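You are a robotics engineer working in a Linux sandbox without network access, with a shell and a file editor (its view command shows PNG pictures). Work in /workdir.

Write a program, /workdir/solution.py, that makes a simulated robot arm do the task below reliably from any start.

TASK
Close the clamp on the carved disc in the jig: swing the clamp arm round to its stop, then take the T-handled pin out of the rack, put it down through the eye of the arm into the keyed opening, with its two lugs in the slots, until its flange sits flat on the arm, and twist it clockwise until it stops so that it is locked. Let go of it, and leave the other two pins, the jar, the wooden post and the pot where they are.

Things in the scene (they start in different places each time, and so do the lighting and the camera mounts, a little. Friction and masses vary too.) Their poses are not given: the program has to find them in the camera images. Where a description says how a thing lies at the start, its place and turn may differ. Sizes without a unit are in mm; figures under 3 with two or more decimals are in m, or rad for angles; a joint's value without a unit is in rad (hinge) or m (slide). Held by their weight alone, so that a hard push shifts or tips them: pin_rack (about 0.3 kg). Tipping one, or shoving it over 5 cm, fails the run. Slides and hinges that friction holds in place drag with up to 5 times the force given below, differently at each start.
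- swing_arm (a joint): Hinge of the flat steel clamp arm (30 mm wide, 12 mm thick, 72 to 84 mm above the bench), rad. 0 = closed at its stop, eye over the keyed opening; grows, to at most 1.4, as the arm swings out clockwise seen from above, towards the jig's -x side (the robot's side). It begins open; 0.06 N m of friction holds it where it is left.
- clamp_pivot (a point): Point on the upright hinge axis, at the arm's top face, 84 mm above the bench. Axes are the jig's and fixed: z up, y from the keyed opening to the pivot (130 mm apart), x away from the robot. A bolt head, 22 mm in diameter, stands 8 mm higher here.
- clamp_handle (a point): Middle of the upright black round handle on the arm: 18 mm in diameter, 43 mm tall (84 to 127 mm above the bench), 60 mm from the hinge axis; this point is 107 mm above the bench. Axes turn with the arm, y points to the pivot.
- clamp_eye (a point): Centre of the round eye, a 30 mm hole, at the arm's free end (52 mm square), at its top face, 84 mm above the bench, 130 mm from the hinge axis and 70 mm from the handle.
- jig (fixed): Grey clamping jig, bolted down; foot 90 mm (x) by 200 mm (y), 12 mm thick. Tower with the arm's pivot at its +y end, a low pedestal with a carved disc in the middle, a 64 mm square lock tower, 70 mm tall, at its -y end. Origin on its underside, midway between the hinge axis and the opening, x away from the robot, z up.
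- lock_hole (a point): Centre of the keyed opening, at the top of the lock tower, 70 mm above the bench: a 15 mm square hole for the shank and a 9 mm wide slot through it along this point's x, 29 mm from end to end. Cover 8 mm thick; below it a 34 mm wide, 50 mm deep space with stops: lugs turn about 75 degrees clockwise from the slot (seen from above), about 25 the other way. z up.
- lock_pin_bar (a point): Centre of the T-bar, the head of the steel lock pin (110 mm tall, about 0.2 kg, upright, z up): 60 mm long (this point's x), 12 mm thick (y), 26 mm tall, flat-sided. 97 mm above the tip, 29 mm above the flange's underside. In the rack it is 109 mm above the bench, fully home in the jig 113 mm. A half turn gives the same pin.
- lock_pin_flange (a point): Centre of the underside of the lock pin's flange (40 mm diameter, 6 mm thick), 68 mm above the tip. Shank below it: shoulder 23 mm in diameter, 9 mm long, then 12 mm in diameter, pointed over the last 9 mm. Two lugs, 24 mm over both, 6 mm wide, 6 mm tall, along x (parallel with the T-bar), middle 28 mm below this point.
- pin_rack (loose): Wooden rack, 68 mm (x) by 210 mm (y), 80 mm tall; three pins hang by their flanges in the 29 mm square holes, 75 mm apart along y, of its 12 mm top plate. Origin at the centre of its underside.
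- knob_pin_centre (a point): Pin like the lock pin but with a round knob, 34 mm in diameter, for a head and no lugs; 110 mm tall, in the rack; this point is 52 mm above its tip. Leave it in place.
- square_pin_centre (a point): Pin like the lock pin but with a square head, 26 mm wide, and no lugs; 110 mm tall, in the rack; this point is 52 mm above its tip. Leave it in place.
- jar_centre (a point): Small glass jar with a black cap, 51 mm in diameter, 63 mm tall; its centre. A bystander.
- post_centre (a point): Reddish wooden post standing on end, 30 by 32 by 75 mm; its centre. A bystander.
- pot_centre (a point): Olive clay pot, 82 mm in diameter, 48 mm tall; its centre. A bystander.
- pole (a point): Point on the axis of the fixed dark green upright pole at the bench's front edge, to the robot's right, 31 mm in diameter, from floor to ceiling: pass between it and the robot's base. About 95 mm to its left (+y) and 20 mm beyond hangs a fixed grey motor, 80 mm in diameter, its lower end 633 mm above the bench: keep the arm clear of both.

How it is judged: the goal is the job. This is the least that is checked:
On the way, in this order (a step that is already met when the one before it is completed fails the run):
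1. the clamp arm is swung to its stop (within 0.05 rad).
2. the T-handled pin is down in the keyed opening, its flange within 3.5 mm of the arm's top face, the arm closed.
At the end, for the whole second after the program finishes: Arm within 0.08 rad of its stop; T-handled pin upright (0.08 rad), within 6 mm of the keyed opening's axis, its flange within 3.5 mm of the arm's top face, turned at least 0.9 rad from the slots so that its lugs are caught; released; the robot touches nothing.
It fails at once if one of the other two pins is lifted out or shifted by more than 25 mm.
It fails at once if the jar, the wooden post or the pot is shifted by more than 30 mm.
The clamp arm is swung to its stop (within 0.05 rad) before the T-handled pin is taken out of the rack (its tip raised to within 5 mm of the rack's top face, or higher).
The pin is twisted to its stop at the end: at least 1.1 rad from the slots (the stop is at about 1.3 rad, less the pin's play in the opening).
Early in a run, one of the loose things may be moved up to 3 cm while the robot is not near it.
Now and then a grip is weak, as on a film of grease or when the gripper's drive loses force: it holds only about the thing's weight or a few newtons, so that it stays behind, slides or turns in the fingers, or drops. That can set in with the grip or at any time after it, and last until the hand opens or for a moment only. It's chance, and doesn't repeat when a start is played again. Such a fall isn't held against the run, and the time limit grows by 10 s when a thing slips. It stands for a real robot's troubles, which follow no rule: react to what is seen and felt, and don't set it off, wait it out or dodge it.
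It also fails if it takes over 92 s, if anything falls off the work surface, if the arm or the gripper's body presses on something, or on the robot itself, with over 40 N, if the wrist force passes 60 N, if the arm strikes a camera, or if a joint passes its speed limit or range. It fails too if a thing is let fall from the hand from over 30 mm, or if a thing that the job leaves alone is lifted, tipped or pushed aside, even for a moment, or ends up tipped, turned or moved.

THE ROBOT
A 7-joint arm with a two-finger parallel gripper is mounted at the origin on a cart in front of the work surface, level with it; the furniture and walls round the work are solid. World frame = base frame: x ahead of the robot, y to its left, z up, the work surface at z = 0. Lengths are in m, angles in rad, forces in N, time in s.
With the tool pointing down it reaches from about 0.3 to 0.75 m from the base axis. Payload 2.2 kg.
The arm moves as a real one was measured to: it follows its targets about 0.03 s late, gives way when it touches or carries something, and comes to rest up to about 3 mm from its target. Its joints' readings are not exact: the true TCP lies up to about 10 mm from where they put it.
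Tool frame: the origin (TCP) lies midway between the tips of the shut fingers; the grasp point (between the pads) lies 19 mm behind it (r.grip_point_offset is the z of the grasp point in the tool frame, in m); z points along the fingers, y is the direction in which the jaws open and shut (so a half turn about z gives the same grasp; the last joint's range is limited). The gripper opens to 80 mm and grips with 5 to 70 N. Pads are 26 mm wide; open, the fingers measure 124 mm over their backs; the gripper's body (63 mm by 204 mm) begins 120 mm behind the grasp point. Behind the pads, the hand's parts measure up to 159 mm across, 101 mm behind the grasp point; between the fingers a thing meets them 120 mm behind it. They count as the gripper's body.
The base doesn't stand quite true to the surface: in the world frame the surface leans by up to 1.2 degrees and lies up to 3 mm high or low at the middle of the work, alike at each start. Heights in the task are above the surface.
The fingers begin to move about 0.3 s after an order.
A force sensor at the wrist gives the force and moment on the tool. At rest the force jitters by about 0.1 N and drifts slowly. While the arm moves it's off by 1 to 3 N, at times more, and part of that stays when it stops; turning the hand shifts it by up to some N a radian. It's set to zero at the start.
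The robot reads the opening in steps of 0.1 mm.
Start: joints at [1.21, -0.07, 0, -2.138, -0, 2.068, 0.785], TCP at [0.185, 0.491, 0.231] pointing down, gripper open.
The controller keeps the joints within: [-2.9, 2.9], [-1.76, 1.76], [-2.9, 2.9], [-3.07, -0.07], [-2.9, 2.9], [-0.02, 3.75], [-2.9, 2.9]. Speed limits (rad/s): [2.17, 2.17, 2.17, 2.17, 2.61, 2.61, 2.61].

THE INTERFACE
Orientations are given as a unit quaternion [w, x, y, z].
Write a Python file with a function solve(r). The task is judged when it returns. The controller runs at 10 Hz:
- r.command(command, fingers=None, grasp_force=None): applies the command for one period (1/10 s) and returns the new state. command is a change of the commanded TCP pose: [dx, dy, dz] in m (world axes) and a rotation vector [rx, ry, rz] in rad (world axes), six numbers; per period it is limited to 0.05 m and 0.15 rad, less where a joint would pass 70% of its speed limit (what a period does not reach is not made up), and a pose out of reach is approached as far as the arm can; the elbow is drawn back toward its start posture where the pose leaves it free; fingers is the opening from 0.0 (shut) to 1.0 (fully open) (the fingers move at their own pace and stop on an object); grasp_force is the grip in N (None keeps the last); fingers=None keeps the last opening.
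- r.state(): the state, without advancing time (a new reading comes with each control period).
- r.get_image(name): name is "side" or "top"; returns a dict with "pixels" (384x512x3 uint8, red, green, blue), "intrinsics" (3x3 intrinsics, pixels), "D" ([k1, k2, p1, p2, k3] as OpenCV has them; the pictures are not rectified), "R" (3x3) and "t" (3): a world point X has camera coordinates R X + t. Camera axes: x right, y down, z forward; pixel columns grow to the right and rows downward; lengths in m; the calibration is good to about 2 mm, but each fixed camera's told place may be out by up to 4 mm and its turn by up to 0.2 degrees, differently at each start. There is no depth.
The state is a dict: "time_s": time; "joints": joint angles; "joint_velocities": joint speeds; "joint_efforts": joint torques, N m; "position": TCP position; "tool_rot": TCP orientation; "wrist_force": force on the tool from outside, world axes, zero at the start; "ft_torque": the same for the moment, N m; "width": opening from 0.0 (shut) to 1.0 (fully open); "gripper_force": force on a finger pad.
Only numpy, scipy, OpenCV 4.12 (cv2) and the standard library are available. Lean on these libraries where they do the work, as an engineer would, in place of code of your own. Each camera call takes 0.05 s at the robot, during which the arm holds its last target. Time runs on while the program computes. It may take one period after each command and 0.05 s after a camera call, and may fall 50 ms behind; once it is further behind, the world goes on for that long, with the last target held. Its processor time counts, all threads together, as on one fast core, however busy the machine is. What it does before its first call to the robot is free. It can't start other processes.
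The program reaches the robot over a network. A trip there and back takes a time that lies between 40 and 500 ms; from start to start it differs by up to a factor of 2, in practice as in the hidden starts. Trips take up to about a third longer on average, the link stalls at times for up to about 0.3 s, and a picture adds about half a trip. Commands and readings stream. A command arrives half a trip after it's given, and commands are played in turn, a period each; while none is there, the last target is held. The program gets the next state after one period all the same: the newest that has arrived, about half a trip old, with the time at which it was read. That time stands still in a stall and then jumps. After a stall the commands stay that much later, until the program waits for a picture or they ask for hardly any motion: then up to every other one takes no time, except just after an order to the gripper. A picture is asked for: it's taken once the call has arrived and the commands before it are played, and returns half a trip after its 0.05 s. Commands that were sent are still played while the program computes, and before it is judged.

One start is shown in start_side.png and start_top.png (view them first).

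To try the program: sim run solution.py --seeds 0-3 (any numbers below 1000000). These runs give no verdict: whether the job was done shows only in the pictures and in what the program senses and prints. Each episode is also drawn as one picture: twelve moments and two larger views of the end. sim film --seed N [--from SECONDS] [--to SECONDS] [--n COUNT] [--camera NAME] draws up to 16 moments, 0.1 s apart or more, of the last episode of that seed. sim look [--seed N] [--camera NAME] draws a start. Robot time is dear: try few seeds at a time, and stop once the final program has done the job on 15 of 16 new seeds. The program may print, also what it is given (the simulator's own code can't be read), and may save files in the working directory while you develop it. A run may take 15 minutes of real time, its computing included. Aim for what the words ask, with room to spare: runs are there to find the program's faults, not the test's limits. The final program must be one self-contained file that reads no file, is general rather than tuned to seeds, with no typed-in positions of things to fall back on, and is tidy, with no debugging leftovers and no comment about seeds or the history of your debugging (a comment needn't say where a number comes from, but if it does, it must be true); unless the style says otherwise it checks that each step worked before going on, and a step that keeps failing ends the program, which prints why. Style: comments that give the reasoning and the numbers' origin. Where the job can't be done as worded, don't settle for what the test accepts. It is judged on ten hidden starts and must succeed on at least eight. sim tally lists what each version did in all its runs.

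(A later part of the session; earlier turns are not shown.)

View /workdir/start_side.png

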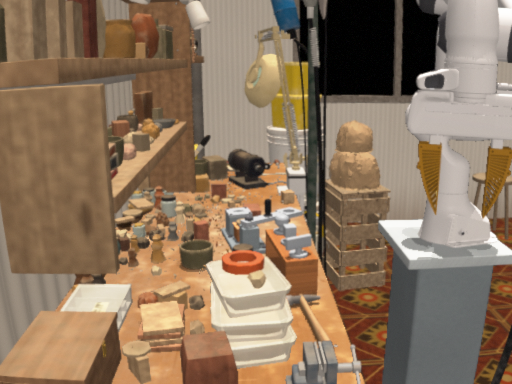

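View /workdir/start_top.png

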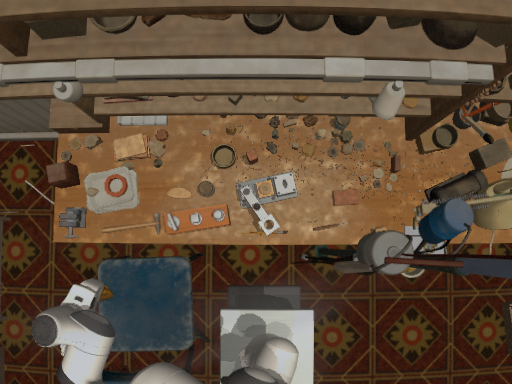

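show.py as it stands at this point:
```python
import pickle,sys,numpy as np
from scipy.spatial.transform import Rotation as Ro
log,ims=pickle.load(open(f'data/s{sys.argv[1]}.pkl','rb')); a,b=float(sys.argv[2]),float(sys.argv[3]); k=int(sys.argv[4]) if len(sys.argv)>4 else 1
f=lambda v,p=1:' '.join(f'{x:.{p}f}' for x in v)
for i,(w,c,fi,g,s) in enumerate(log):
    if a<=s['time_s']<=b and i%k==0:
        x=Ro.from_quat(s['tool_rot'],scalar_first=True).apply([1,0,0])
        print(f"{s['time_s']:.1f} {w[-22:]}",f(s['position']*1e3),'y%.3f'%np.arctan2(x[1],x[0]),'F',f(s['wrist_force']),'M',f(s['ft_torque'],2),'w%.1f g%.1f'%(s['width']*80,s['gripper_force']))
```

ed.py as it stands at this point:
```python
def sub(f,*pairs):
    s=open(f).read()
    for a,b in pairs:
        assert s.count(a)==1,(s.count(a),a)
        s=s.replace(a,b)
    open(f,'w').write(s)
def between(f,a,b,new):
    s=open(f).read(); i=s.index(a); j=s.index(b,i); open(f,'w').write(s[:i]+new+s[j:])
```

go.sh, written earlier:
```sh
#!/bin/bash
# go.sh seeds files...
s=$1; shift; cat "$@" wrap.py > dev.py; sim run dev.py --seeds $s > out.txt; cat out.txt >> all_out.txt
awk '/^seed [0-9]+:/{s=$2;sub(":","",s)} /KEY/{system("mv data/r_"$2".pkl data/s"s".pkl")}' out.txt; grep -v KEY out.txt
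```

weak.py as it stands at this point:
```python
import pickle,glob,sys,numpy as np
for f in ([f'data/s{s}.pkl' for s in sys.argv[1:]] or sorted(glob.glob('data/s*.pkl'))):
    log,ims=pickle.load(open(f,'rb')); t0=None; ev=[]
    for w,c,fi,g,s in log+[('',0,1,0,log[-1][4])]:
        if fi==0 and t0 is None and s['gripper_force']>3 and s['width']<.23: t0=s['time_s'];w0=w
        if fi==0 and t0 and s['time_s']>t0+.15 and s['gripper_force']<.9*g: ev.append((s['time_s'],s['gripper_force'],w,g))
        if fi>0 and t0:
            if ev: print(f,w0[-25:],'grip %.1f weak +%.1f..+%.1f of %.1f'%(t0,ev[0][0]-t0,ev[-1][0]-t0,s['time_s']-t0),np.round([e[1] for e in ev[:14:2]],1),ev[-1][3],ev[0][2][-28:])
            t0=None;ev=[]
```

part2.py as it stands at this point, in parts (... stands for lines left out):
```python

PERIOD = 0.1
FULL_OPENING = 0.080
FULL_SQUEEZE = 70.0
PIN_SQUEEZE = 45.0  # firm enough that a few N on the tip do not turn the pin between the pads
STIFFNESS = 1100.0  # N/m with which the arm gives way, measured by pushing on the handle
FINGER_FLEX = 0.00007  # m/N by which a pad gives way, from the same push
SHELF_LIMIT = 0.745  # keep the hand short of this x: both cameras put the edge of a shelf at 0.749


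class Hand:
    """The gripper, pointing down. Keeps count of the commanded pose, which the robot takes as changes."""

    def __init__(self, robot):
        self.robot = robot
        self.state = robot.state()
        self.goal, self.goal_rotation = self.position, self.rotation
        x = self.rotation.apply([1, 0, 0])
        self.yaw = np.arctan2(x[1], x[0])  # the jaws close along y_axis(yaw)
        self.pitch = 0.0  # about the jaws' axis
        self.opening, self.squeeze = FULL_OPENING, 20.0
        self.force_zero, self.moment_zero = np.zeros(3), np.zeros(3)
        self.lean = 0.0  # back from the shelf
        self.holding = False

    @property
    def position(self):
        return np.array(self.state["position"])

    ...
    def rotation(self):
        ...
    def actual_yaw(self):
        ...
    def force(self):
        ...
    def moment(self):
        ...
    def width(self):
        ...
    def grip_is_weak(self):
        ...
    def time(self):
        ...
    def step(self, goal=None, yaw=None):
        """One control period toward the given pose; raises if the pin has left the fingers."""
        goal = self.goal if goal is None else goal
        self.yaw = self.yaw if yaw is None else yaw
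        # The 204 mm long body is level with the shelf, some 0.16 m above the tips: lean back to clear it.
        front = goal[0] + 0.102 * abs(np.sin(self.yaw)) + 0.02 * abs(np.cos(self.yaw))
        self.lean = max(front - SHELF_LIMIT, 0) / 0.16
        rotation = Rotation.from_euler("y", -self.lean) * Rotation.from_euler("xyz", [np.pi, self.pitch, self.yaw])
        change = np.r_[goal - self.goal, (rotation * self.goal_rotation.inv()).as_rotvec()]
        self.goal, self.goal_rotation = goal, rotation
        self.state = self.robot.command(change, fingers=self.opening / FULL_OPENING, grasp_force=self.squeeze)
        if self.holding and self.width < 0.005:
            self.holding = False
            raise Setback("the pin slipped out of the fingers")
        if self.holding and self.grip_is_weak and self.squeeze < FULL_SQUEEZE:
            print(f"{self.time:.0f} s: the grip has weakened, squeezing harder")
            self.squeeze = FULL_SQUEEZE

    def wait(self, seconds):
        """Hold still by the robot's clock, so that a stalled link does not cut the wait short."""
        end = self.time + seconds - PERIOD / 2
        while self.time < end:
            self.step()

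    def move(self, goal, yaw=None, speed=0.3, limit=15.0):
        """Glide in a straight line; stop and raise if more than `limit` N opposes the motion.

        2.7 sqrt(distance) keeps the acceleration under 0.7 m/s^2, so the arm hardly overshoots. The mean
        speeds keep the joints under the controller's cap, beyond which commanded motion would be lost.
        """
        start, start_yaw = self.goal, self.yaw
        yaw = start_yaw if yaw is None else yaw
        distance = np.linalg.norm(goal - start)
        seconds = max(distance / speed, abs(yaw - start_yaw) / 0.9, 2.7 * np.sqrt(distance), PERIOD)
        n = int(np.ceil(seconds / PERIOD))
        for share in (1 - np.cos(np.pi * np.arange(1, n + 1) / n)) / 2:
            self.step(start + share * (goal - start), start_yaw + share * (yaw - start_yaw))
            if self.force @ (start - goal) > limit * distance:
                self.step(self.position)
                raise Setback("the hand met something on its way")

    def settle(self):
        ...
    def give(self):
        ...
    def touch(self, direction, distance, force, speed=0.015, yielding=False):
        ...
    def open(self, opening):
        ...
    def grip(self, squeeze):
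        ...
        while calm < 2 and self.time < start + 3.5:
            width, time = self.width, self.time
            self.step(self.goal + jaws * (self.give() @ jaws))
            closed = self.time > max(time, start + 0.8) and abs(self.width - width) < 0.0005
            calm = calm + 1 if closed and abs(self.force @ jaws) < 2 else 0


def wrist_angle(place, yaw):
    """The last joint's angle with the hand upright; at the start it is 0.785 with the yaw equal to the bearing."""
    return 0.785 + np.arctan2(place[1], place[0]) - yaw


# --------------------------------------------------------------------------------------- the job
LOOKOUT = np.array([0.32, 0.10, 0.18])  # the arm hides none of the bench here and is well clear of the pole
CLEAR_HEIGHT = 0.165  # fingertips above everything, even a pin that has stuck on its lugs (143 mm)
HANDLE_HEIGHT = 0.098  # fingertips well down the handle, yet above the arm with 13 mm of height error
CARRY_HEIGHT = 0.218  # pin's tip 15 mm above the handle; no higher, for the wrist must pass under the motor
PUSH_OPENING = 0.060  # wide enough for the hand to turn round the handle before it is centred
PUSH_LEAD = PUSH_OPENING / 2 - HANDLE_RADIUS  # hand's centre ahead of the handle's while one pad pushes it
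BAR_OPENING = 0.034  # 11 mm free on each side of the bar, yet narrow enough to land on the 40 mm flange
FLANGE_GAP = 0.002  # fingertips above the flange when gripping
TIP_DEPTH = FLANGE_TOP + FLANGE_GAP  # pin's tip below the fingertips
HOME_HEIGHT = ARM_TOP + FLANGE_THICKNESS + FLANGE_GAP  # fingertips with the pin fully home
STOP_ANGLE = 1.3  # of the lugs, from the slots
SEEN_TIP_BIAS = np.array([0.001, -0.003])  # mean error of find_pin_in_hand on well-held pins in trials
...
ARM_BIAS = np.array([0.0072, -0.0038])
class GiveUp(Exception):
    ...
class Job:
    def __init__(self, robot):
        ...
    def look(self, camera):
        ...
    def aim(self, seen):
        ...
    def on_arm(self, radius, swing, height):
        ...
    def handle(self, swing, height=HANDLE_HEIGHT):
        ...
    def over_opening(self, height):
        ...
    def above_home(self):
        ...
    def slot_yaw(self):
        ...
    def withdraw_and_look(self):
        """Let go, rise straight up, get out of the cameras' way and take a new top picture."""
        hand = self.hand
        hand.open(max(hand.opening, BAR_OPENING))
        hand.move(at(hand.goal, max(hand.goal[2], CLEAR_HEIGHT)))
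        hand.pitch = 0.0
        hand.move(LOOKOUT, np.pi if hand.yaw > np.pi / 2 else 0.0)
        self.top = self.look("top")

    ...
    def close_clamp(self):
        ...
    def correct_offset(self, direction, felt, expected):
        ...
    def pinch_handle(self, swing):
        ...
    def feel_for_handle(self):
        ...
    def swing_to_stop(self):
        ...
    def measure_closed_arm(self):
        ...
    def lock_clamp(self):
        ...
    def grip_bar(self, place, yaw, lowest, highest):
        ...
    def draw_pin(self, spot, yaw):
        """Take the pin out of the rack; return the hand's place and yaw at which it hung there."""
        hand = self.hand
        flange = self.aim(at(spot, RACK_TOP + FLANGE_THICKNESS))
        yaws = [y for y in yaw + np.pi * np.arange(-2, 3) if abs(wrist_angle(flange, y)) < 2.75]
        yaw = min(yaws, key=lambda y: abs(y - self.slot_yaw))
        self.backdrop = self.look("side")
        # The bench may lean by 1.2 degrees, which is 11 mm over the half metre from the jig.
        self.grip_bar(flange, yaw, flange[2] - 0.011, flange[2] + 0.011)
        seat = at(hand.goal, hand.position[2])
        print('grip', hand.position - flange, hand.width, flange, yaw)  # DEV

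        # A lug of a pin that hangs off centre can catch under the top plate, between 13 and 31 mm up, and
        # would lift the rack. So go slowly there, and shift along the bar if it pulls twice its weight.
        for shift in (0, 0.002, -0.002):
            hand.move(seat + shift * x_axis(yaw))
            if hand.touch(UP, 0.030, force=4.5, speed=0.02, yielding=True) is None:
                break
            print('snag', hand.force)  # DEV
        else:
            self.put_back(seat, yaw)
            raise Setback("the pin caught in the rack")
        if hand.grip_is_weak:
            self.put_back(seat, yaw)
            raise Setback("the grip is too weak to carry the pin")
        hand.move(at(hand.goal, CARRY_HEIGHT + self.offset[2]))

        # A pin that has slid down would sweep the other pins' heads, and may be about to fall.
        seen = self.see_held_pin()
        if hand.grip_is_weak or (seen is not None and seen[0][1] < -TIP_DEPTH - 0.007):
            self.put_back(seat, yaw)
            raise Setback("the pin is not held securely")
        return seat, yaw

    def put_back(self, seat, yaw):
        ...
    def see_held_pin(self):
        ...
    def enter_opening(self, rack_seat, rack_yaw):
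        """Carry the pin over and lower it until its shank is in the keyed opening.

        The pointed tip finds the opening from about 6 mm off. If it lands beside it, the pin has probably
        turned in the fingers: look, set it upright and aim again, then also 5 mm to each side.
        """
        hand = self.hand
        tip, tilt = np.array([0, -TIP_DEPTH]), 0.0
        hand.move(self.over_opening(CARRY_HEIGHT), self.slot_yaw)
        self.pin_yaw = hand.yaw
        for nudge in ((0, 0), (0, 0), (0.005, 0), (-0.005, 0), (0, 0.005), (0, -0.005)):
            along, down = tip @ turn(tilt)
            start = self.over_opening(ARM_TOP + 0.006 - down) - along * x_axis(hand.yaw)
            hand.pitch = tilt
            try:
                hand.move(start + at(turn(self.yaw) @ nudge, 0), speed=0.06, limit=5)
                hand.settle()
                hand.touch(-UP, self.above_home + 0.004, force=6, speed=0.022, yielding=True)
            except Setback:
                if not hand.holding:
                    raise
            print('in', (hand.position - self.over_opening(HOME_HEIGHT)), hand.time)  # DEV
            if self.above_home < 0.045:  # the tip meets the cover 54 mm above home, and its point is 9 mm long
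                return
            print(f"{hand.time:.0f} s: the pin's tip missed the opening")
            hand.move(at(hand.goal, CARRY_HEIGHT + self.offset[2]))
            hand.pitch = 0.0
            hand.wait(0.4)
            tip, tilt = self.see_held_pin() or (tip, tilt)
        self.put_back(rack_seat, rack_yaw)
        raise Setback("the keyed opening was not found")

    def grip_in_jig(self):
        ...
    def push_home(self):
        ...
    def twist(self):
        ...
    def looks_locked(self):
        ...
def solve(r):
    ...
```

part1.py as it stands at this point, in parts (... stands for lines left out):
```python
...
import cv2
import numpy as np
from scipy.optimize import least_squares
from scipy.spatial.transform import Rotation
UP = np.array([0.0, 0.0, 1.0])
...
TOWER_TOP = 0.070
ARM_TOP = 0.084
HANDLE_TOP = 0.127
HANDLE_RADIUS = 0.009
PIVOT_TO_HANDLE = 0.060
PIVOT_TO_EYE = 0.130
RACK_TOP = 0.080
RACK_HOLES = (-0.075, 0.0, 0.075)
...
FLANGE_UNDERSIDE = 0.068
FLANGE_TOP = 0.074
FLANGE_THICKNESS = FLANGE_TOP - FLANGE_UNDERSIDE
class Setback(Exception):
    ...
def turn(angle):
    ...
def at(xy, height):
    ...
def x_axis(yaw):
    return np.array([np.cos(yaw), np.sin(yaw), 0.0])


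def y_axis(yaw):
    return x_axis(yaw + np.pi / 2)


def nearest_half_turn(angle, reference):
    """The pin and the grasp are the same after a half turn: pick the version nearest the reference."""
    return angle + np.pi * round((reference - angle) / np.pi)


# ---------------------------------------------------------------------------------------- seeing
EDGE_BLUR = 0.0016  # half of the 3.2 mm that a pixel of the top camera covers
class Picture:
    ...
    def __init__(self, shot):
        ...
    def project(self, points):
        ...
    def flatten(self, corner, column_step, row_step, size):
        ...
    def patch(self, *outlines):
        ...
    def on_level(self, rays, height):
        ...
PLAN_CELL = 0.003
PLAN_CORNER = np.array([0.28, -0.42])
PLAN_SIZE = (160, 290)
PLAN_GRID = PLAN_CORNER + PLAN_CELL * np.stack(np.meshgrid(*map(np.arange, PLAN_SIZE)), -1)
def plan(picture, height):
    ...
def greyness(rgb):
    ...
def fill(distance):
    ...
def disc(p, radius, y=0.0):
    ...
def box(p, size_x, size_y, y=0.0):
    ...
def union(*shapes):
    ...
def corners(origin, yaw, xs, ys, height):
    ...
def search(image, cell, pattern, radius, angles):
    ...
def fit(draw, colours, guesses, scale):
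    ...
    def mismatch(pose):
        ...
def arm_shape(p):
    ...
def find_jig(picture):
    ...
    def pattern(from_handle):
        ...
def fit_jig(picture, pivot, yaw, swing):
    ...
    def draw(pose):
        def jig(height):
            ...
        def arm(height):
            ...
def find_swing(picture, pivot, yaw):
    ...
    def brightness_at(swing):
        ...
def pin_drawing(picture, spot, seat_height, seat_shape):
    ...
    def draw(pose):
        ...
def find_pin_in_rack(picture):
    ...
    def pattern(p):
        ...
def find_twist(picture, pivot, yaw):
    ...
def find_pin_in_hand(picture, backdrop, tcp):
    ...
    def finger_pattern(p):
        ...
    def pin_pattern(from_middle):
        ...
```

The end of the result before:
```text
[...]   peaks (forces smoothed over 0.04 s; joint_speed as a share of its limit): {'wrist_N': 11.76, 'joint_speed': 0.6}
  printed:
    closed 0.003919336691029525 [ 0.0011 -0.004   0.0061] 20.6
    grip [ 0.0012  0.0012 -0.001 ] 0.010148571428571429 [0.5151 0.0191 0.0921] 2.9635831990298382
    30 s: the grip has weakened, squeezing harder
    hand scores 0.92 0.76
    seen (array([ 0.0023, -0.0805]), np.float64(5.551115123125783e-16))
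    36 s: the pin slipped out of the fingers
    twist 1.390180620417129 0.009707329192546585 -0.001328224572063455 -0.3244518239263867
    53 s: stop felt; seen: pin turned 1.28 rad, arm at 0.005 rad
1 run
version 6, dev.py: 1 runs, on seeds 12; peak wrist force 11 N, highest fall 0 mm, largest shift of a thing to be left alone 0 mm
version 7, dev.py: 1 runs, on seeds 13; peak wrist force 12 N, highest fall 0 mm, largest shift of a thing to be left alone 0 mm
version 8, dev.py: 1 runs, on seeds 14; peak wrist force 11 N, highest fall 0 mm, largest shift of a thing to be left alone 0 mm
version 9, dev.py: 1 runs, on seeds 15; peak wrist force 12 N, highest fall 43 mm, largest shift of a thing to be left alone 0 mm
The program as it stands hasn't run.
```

```bash
cd /workdir; python3 weak.py 12 13 14 15; python3 show.py 15 29 31.2
cat > clr.py <<'E'
import pickle,glob,numpy as np
DH=[(0,.333,0),(0,0,-1),(0,.316,1),(.0825,0,1),(-.0825,.384,-1),(0,0,1),(.088,0,1)]
SP={2:[(0,0,-.06,.06),(.08,.06,0,.06)],3:[(0,0,.06,.06),(-.08,.095,0,.06)],4:[(0,0,-.22,.06),(0,.05,-.18,.05),(0,.085,-.11,.035),(0,.07,0,.06)],5:[(0,0,0,.055),(.088,.03,0,.055)],6:[(0,0,.07,.05)]+[(k*.05,k*.05,.145,.035) for k in(-1,1)]}
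for f in sorted(glob.glob('data/s*.pkl')):
    log,_=pickle.load(open(f,'rb')); m=p=9;Q=np.array([l[4]['joints'] for l in log])
    for l in log[::2]:
        T=np.eye(4)
        for i,((a,d,al),q) in enumerate(zip(DH,l[4]['joints'])):
            ca,sa=(1,0) if al==0 else (0,al);c,s=np.cos(q),np.sin(q)
            T=T@np.array([[c,-s,0,a],[s*ca,c*ca,-sa,-d*sa],[s*sa,c*sa,ca,d*ca],[0,0,0,1]])
            for *o,r in SP.get(i,[]):
                x=(T@[*o,1])[:3]; m=min(m,np.hypot(max(np.hypot(x[0]-.36,x[1]+.21)-.04,0),max(.63-x[2],0))-r); p=min(p,np.hypot(x[0]-.34,x[1]+.305)-.0155-r)
    print(f[5:-4],'motor %.3f pole %.3f q4 %.2f q7 %.2f %.2f'%(m,p,Q[:,3].min(),Q[:,6].min(),Q[:,6].max()),'tool %.3f'%(T[2,3]-l[4]['position'][2]))
E
python3 clr.py
python3 - <<'E'
from ed import *
sub('part2.py',
("def move(self, goal, yaw=None, speed=0.3, limit=15.0):","def move(self, goal, yaw=None, pitch=None, speed=0.3, limit=15.0):"),
("""        start, start_yaw = self.goal, self.yaw
        yaw = start_yaw if yaw is None else yaw
""","""        start, start_yaw, start_pitch = self.goal, self.yaw, self.pitch
        yaw = start_yaw if yaw is None else yaw
        pitch = start_pitch if pitch is None else pitch
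"""),
("seconds = max(distance / speed, abs(yaw - start_yaw) / 0.9, 2.7 * np.sqrt(distance), PERIOD)",
 "seconds = max(distance / speed, 2.7 * np.sqrt(distance), abs(yaw - start_yaw) / 0.85,\n                      abs(pitch - start_pitch) / 0.3, PERIOD)"),
("            self.step(start + share","            self.pitch = start_pitch + share * (pitch - start_pitch)\n            self.step(start + share"),
("""        hand.pitch = 0.0
        hand.move(LOOKOUT, np.pi if hand.yaw > np.pi / 2 else 0.0)""","""        hand.move(LOOKOUT, np.pi if hand.yaw > np.pi / 2 else 0.0, pitch=0.0)"""),
("""            hand.pitch = tilt
""",""),("0), speed=0.06, limit=5)","0), pitch=tilt, speed=0.06, limit=5)"),
("""self.offset[2]))
            hand.pitch = 0.0
""","""self.offset[2]), pitch=0.0)
"""))
between('part1.py',"def nearest_half_turn","# -----","")
E
```

```text
data/s15.pkl draw_pin/gb/grip_bar/grip grip 29.4 weak +0.4..+0.7 of 5.6 [16.4 14.2] 70.0 lock_clamp/draw_pin/move
data/s15.pkl enter_opening/settle/wait grip 35.2 weak +0.2..+0.6 of 0.7 [0. 0. 0.] 70.0 eo/enter_opening/settle/wait
29.1 w_pin/gb/grip_bar/grip 516.3 20.1 91.1 y2.962 F -0.4 -0.2 0.5 M -0.03 -0.14 -0.00 w34.0 g0.0
29.1 w_pin/gb/grip_bar/grip 516.3 20.2 91.1 y2.962 F -0.5 -0.1 0.3 M -0.02 -0.14 -0.01 w29.3 g0.0
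29.2 w_pin/gb/grip_bar/grip 516.3 20.2 91.1 y2.962 F -0.4 -0.2 0.2 M -0.02 -0.14 -0.01 w20.0 g0.0
29.4 w_pin/gb/grip_bar/grip 516.3 20.2 91.1 y2.962 F -0.4 -0.3 0.1 M -0.07 -0.12 0.03 w10.3 g45.1
29.4 w_pin/gb/grip_bar/grip 516.3 20.2 91.1 y2.962 F -0.5 -0.3 0.5 M -0.00 -0.13 0.00 w10.1 g45.0
29.6 w_pin/gb/grip_bar/grip 516.3 20.2 91.1 y2.962 F -0.4 -0.2 0.4 M 0.02 -0.12 0.00 w10.1 g45.0
29.7 w_pin/gb/grip_bar/grip 516.3 20.2 91.1 y2.962 F -0.3 -0.2 0.6 M 0.01 -0.13 0.00 w10.1 g45.0
29.8 ck_clamp/draw_pin/move 516.3 20.2 91.1 y2.963 F -0.4 -0.3 0.4 M -0.01 -0.14 -0.00 w11.0 g16.4
29.9 k_clamp/draw_pin/touch 516.3 20.2 91.1 y2.963 F -0.3 -0.3 0.5 M 0.01 -0.14 -0.00 w11.3 g14.2
29.9 k_clamp/draw_pin/touch 516.3 20.2 91.2 y2.963 F -0.4 -0.1 -1.0 M -0.01 -0.17 -0.01 w11.3 g14.2
30.1 k_clamp/draw_pin/touch 516.2 20.2 92.5 y2.963 F -0.2 -0.2 -1.3 M -0.03 -0.14 0.00 w11.1 g14.2
30.2 k_clamp/draw_pin/touch 516.2 20.2 95.2 y2.963 F -0.1 -0.3 -1.1 M -0.04 -0.16 0.01 w8.8 g70.0
30.3 k_clamp/draw_pin/touch 516.1 20.2 97.4 y2.964 F -0.4 -0.1 -1.2 M -0.03 -0.15 -0.01 w8.8 g70.0
30.4 k_clamp/draw_pin/touch 516.1 20.2 99.0 y2.964 F -0.3 -0.2 -1.4 M -0.03 -0.14 0.00 w8.8 g70.0
30.5 k_clamp/draw_pin/touch 516.1 20.2 100.9 y2.964 F -0.3 -0.1 -1.7 M -0.03 -0.15 -0.00 w8.8 g70.0
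30.6 k_clamp/draw_pin/touch 516.1 20.2 103.0 y2.964 F -0.4 -0.4 -1.4 M -0.02 -0.15 0.00 w8.8 g70.0
30.6 k_clamp/draw_pin/touch 516.1 20.2 104.9 y2.964 F -0.3 -0.5 -1.3 M -0.02 -0.15 -0.00 w8.8 g70.0
30.8 k_clamp/draw_pin/touch 516.1 20.2 107.0 y2.964 F -0.4 0.0 -1.3 M -0.02 -0.16 -0.01 w8.8 g70.0
30.9 k_clamp/draw_pin/touch 516.1 20.2 109.0 y2.964 F -0.3 -0.1 -1.4 M -0.02 -0.15 -0.00 w8.8 g70.0
30.9 k_clamp/draw_pin/touch 516.1 20.2 110.8 y2.964 F -0.3 -0.3 -1.0 M -0.02 -0.15 -0.00 w8.8 g70.0
31.1 k_clamp/draw_pin/touch 516.1 20.2 113.0 y2.964 F -0.3 0.3 -1.3 M -0.03 -0.15 0.00 w8.8 g70.0
31.1 k_clamp/draw_pin/touch 516.1 20.2 114.8 y2.964 F -0.4 -0.0 -1.3 M -0.02 -0.15 -0.01 w8.8 g70.0
s0 motor 0.135 pole 0.235 q4 -2.79 q7 -1.73 2.62 tool 0.312
s1 motor 0.039 pole 0.115 q4 -2.79 q7 -1.26 1.59 tool 0.312
s10 motor 0.054 pole 0.117 q4 -2.79 q7 -0.17 2.73 tool 0.312
s11 motor 0.045 pole 0.146 q4 -2.79 q7 -0.63 2.22 tool 0.312
s12 motor 0.078 pole 0.172 q4 -2.81 q7 -0.62 2.28 tool 0.312
s13 motor 0.031 pole 0.129 q4 -2.79 q7 -0.81 2.06 tool 0.312
s14 motor 0.026 pole 0.130 q4 -2.78 q7 -1.16 1.65 tool 0.312
s15 motor 0.142 pole 0.246 q4 -2.79 q7 -2.15 2.52 tool 0.312
s16 motor 0.023 pole 0.050 q4 -2.78 q7 -1.03 1.82 tool 0.312
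s2 motor 0.047 pole 0.120 q4 -2.79 q7 -1.20 1.66 tool 0.312
s3 motor 0.088 pole 0.176 q4 -2.79 q7 -0.86 1.98 tool 0.312
s4 motor 0.122 pole 0.221 q4 -2.79 q7 -0.17 2.69 tool 0.312
s41 motor 0.034 pole 0.074 q4 -2.79 q7 -0.61 2.22 tool 0.312
s46 motor 0.043 pole 0.136 q4 -2.79 q7 -0.47 2.32 tool 0.312
s5 motor 0.007 pole 0.106 q4 -2.78 q7 -0.87 2.01 tool 0.312
s6 motor 0.111 pole 0.214 q4 -2.79 q7 -0.27 2.58 tool 0.312
s7 motor 0.041 pole 0.142 q4 -2.79 q7 -0.23 2.68 tool 0.312
s8 motor 0.072 pole 0.156 q4 -2.79 q7 -0.63 2.23 tool 0.312
s9 motor 0.011 pole 0.109 q4 -2.78 q7 -1.17 1.68 tool 0.312
```

```bash
cd /workdir; cat > clr2.py <<'E'
import pickle,numpy as np,cv2
from part1 import *
exec(''.join(open('clr.py').readlines()[1:3]))
def fk(Q):
    T=np.eye(4);S=[]
    for i,((a,d,al),q) in enumerate(zip(DH,Q)):
        ca,sa=(1,0) if al==0 else (0,al);c,s=np.cos(q),np.sin(q)
        T=T@np.array([[c,-s,0,a],[s*ca,c*ca,-sa,-d*sa],[s*sa,c*sa,ca,d*ca],[0,0,0,1]])
        S+=[((T@[*o,1])[:3],r) for *o,r in SP.get(i,[])]
    return T,S
def cl(Q):
    d=[np.hypot(max(np.hypot(x[0]-.36,x[1]+.21)-.04,0),max(.63-x[2],0))-r for x,r in fk(Q)[1]];return min(d),int(np.argmin(d))
if __name__=='__main__':
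  log,ims=pickle.load(open('data/s5.pkl','rb'))
  for l in log[::4]:
    c,i=cl(l[4]['joints'])
    if c<.025: print('%.1f %s %.3f'%(l[4]['time_s'],l[0][-25:],c),i,l[4]['position'].round(3),fk(l[4]['joints'])[1][i][0].round(3),l[4]['joints'][2].round(2))
  for x,y in[(.5,-.255),(.55,-.255),(.6,-.255),(.65,-.255),(.55,-.22),(.6,-.22),(.65,-.22),(.6,-.19)]:
    o=[]
    for z in(.221,.175,.145,.095):
        def e(v):
            T=fk(np.insert(v,2,-.06))[0];return np.r_[T[:3,3]-[x,y,z+.312],T[:2,2],v[5]]
        o.append(cl(np.insert(least_squares(e,[-.3,.3,-1.8,0,2.1,0]).x,2,-.06))[0])
    print(x,y,np.round(o,3))
  t=[]
  for s in (1,41):
    log,ims=pickle.load(open(f'data/s{s}.pkl','rb')); n,w,st,im=[i for i in ims if i[0]=='side'][1];P=Picture(im);Z=4
    big=cv2.resize(im['pixels'][...,::-1],None,fx=Z,fy=Z,interpolation=cv2.INTER_CUBIC)
    for x,r in fk(st['joints'])[1]+[(np.array([.36,-.21,.63]),.04)]: cv2.circle(big,tuple(np.int32((P.project(x)[0]+.5)*Z)),int(Z*510*r/np.linalg.norm(x-P.centre)),(0,255,0))
    t.append(big[:800,240*Z:470*Z])
  cv2.imwrite('pics/c.png',np.hstack(t))
E
python3 clr2.py; sim film --seed 5 --from 35 --to 36.2 --n 4 --camera top
cat >> rng.py <<'E'
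print(H[H[:,3]<-.16][:,2:4].round(3).tolist()); b=B.reshape(-1,2); print(b[b[:,1]<-.16].round(3).tolist())
E
python3 rng.py | tail -2; cp $(ls -t pics/film* | head -1) pics/d.png
```

View /workdir/pics/c.png

View /workdir/pics/d.png

```text
34.8 _clamp/enter_opening/move 0.018 4 [ 0.591 -0.201  0.22 ] [ 0.322 -0.098  0.626] -0.21
35.1 _clamp/enter_opening/move 0.011 4 [ 0.592 -0.209  0.215] [ 0.326 -0.105  0.622] -0.19
35.5 _clamp/enter_opening/move 0.011 4 [ 0.592 -0.209  0.181] [ 0.333 -0.108  0.603] -0.16
36.0 enter_opening/settle/wait 0.011 4 [ 0.592 -0.21   0.168] [ 0.336 -0.11   0.596] -0.13
36.4 enter_opening/settle/move 0.010 4 [ 0.592 -0.21   0.168] [ 0.336 -0.112  0.596] -0.11
36.8 clamp/enter_opening/touch 0.009 4 [ 0.593 -0.211  0.169] [ 0.335 -0.113  0.596] -0.1
37.1 clamp/enter_opening/touch 0.010 4 [ 0.592 -0.211  0.16 ] [ 0.337 -0.115  0.591] -0.08
37.5 clamp/enter_opening/touch 0.012 4 [ 0.592 -0.211  0.151] [ 0.339 -0.116  0.585] -0.07
38.0 clamp/enter_opening/touch 0.014 4 [ 0.592 -0.211  0.142] [ 0.341 -0.117  0.58 ] -0.06
38.4 clamp/enter_opening/touch 0.017 4 [ 0.593 -0.211  0.133] [ 0.343 -0.119  0.575] -0.05
38.8 clamp/enter_opening/touch 0.020 4 [ 0.593 -0.211  0.124] [ 0.346 -0.12   0.569] -0.04
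39.1 clamp/enter_opening/touch 0.023 4 [ 0.593 -0.211  0.116] [ 0.348 -0.121  0.564] -0.04
45.5 mp/withdraw_and_look/move 0.016 4 [ 0.594 -0.213  0.134] [ 0.343 -0.118  0.575] -0.06
46.0 mp/withdraw_and_look/move 0.007 4 [ 0.593 -0.212  0.167] [ 0.334 -0.116  0.595] -0.05
0.5 -0.255 [0.036 0.027 0.024 0.028]
0.55 -0.255 [ 0.003 -0.002  0.002  0.021]
0.6 -0.255 [-0.022 -0.012  0.001  0.013]
0.65 -0.255 [-0.019  0.001  0.006  0.019]
0.55 -0.22 [0.021 0.015 0.016 0.029]
0.6 -0.22 [-0.002  0.001  0.01   0.025]
0.65 -0.22 [-0.005  0.009  0.018  0.027]
0.6 -0.19 [0.015 0.016 0.022 0.037]
picture: /workdir/pics/part_0_5.png
[[0.539, -0.176], [0.59, -0.201], [0.582, -0.197], [0.568, -0.171], [0.58, -0.168], [0.5, -0.241], [0.499, -0.212], [0.537, -0.171], [0.533, -0.172], [0.547, -0.175], [0.589, -0.171], [0.582, -0.208], [0.574, -0.16], [0.5, -0.185], [0.591, -0.172], [0.564, -0.193], [0.577, -0.167]]
[[0.491, -0.222], [0.545, -0.206], [0.58, -0.189], [0.593, -0.237], [0.444, -0.179], [0.488, -0.177], [0.498, -0.22], [0.53, -0.237], [0.554, -0.231], [0.569, -0.21], [0.608, -0.164], [0.507, -0.165]]
```

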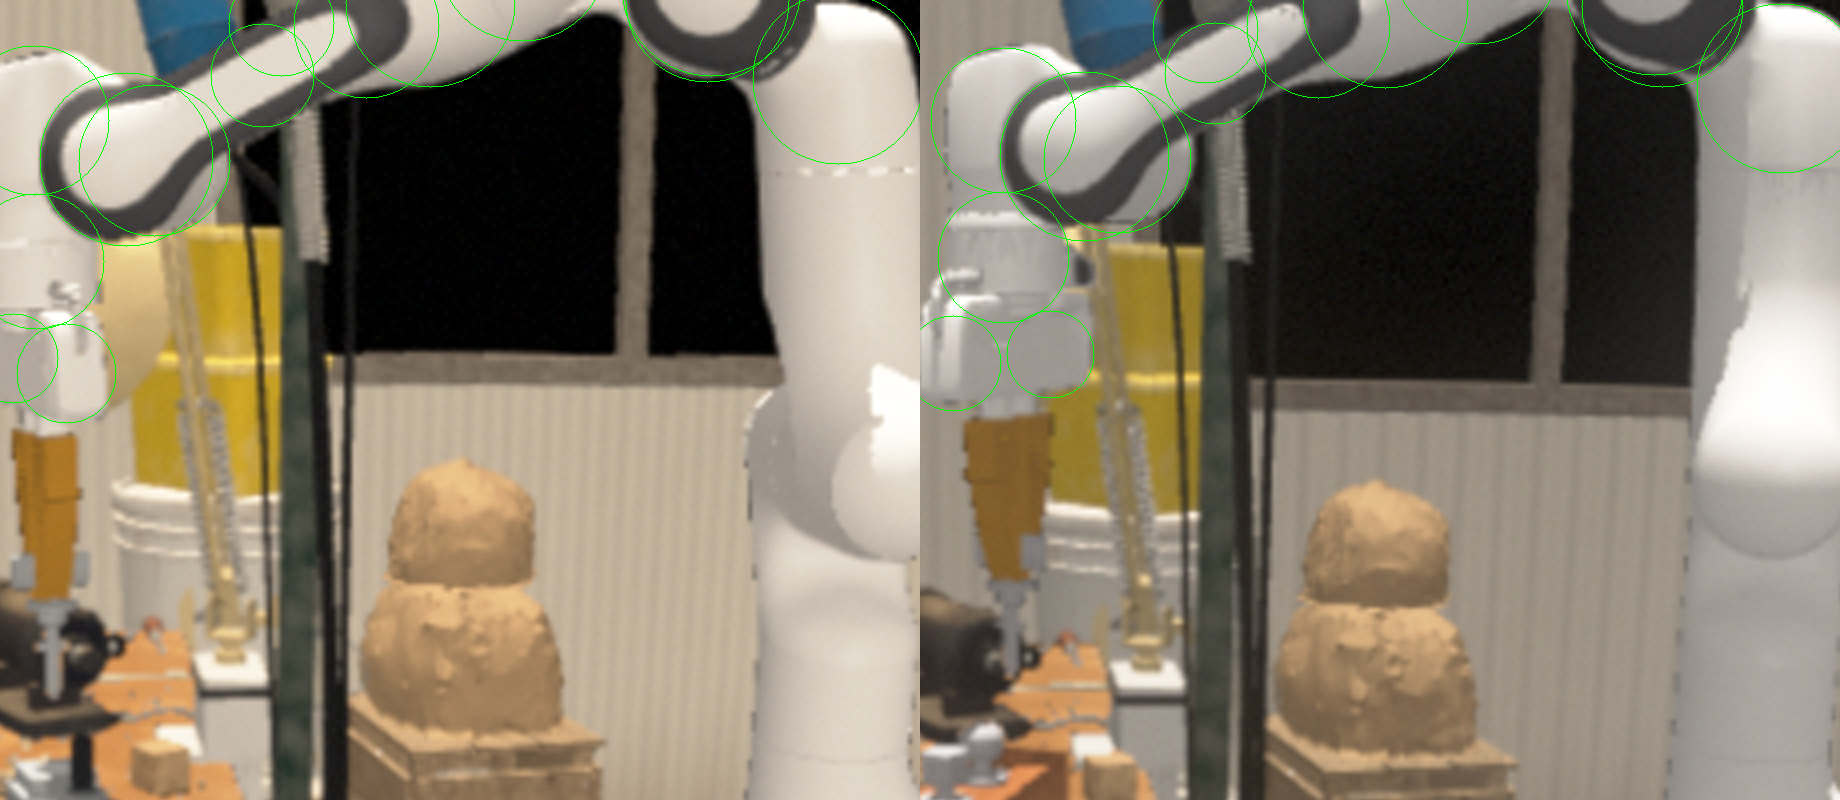

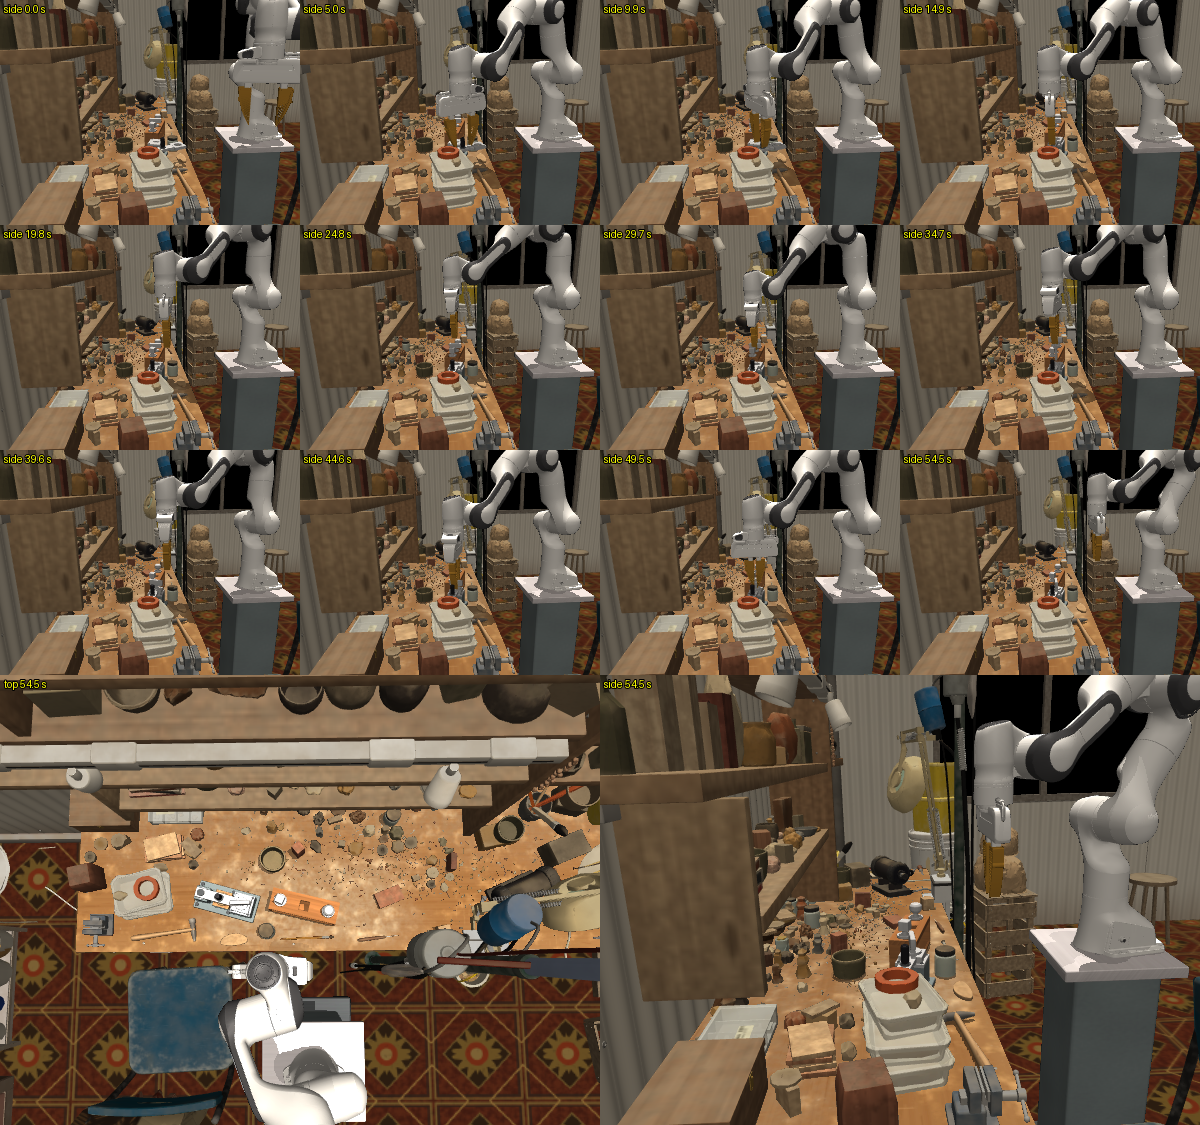

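```bash
cd /workdir; python3 - <<'E'
from ed import *
sub('part2.py',
("SHELF_LIMIT = 0.745  # keep the hand short of this x: both cameras put the edge of a shelf at 0.749\n",
'''

def lean_from_shelf(place, yaw):
    """How far the hand leans back to clear the fixed shelf, whose edge the two cameras put at x = 0.749.

    The gripper's 204 mm long body is level with that shelf, some 0.16 m above the fingertips.
    """
    front = place[0] + 0.102 * abs(np.sin(yaw)) + 0.02 * abs(np.cos(yaw))
    return max(front - 0.745, 0) / 0.16


def lean_from_motor(place):
    """How far the hand leans left to keep the forearm off the fixed motor when reaching far out to the right.

    The slopes are read off a sphere model of the arm, in which leaning gains about 0.19 m of room per rad.
    The lean fades out toward 0.11 m, where the lugs enter the slots and the pin has to be upright.
    """
    x, y, z = place
    lacking = 0.45 * (-0.185 - y) + 0.2 * (z - 0.175) - 0.35 * max(0.59 - x, 0)
    return max(min(lacking / 0.19, 1.2 * (z - 0.11)), 0)


def wrist_angle(place, yaw):
    """The last joint's angle with the hand upright; at the start it is 0.785 with the yaw equal to the bearing."""
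    return 0.785 + np.arctan2(place[1], place[0]) - yaw
'''),
("        self.holding = False\n\n    @property","        self.holding = False  # the pin\n\n    @property"),
("        self.goal, self.goal_rotation = self.position, self.rotation\n","        self.sway = np.zeros(3)  # shift of the fingertips by leaning left; goal and position leave it out\n        self.goal, self.goal_rotation = self.position, self.rotation\n"),
('return np.array(self.state["position"])','return self.state["position"] - self.sway'))
between('part2.py',"        # The 204 mm long body is level","        self.state = self.robot.command",'''        self.lean, left = lean_from_shelf(goal, self.yaw), lean_from_motor(goal)
        upright = Rotation.from_euler("xyz", [np.pi, self.pitch, self.yaw])
        rotation = Rotation.from_rotvec([-left, -self.lean, 0]) * upright
        sway = left * (goal[2] - TOWER_TOP) * y_axis(0)  # so that the pin's axis still meets its hole
        change = np.r_[goal + sway - self.goal - self.sway, (rotation * self.goal_rotation.inv()).as_rotvec()]
        self.goal, self.sway, self.goal_rotation = goal, sway, rotation
''')
s=open('part2.py').read(); i=s.rindex("def wrist_angle"); j=s.index("# -----",i); open('part2.py','w').write(s[:i]+s[j:])
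exec(open('part1.py').read()+open('part2.py').read())
from clr2 import fk,cl
for x,y in[(.5,-.255),(.55,-.255),(.6,-.255),(.55,-.22),(.6,-.22),(.65,-.22),(.6,-.19),(.65,-.19)]:
    o=[]
    for z in(.221,.175,.145,.12,.095):
        l=lean_from_motor([x,y,z])
        def e(v):
            T=fk(np.insert(v,2,-.06))[0];return np.r_[T[:3,3]+.312*T[:3,2]-[x,y+l*(z-.07),z],T[:2,2]-[0,-l],v[5]]
        o.append(cl(np.insert(least_squares(e,[-.3,.3,-1.8,0,2.1,0]).x,2,-.06))[0])
    print(x,y,np.round(o,3))
E
./go.sh 37,54,27 part1.py part2.py | grep -v drawn; python3 clr.py | grep -E "s(37|54|27) "; sim tally | tail -2
```

```text
0.5 -0.255 [0.046 0.027 0.024 0.024 0.028]
0.55 -0.255 [0.032 0.012 0.008 0.011 0.021]
0.6 -0.255 [ 0.01  -0.     0.004  0.013  0.013]
0.55 -0.22 [0.034 0.017 0.016 0.021 0.029]
0.6 -0.22 [0.029 0.016 0.016 0.022 0.025]
0.65 -0.22 [0.024 0.02  0.024 0.023 0.027]
0.6 -0.19 [0.029 0.018 0.022 0.03  0.037]
0.65 -0.19 [0.024 0.022 0.031 0.033 0.037]
seed 37: ran (47.54 s, 0.47 s of it while the program computed)
  peaks (forces smoothed over 0.04 s; joint_speed as a share of its limit): {'wrist_N': 11.29, 'joint_speed': 0.69}
  printed:
    offset open [-0.0033 -0.0029  0.    ] 0.8610476461682225
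    closed 0.0026794441264027954 [-0.0039 -0.002   0.0033] 21.15
    grip [0.0008 0.0007 0.0033] 0.01025888198757764 [0.5516 0.1304 0.0893] -1.0817780854545016
    hand scores 0.71 0.74
    seen (array([ 0.0045, -0.082 ]), np.float64(5.551115123125783e-16))
    in [ 0.0003  0.     -0.0008] 38.5583
    twist 1.3798656040909882 0.010369192546583852 0.0005731854135262587 1.652368121771229
    46 s: stop felt; seen: pin turned 1.27 rad, arm at 0.004 rad
seed 54: ran (90.45 s, 0.92 s of it while the program computed)
  peaks (forces smoothed over 0.04 s; joint_speed as a share of its limit): {'wrist_N': 12.01, 'joint_speed': 0.56}
  printed:
    offset open [-0.0046  0.0036  0.    ] 0.6763062753455756
    closed 0.003906496911768331 [-0.0048  0.0038  0.0032] 20.025
    grip [0.0008 0.0008 0.0041] 0.01025888198757764 [0.6347 0.101  0.0892] -1.2717282847943219
    hand scores 0.74 0.78
    seen (array([ 0.0186, -0.0925]), np.float64(5.551115123125783e-16))
    34 s: the pin is not held securely
    grip [0.0008 0.0012 0.0044] 0.009707329192546585 [0.636  0.1012 0.0892] -1.2854547694920966
    hand scores 0.73 0.79
    seen (array([ 0.0186, -0.0955]), np.float64(5.551115123125783e-16))
    51 s: the pin is not held securely
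    grip [0.0001 0.0009 0.0037] 0.009707329192546585 [0.638  0.1017 0.0892] -1.2664795795585597
    hand scores 0.72 0.79
    seen (array([ 0.0198, -0.094 ]), np.float64(5.551115123125783e-16))
    68 s: the pin is not held securely
    grip [0.0002 0.0009 0.0036] 0.009707329192546585 [0.6384 0.1018 0.0892] -1.2577766217402082
    hand scores 0.73 0.79
    seen (array([ 0.0186, -0.094 ]), np.float64(5.551115123125783e-16))
    86 s: the pin is not held securely
    Stopped: the pin could not be locked in four tries
seed 27: ran (45.73 s, 0.47 s of it while the program computed)
  peaks (forces smoothed over 0.04 s; joint_speed as a share of its limit): {'wrist_N': 12.23, 'joint_speed': 0.54}
  printed:
    offset open [-0.0025  0.0023  0.    ] 0.6198279879596608
    closed 0.004307097000382775 [-0.0023  0.0024  0.0026] 19.7
    grip [0.0006 0.0005 0.0054] 0.01025888198757764 [0.6711 0.1732 0.0886] -0.059729929374575
    hand scores 0.91 0.79
    seen (array([ 0.003, -0.079]), np.float64(5.551115123125783e-16))
    in [-0.0002  0.0004 -0.0016] 36.85
    twist 1.390742011112401 0.010369192546583852 -0.000821748749163409 1.9408271520304032
    44 s: stop felt; seen: pin turned 1.27 rad, arm at 0.004 rad
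3 run
s27 motor 0.053 pole 0.085 q4 -2.78 q7 -0.88 1.96 tool 0.312
s37 motor 0.015 pole 0.103 q4 -2.78 q7 -1.14 2.12 tool 0.312
s54 motor 0.052 pole 0.140 q4 -2.79 q7 -1.05 2.25 tool 0.312
version 10, dev.py: 3 runs, on seeds 27,37,54; peak wrist force 12 N, highest fall 0 mm, largest shift of a thing to be left alone 1 mm
The program as it stands hasn't run.
```

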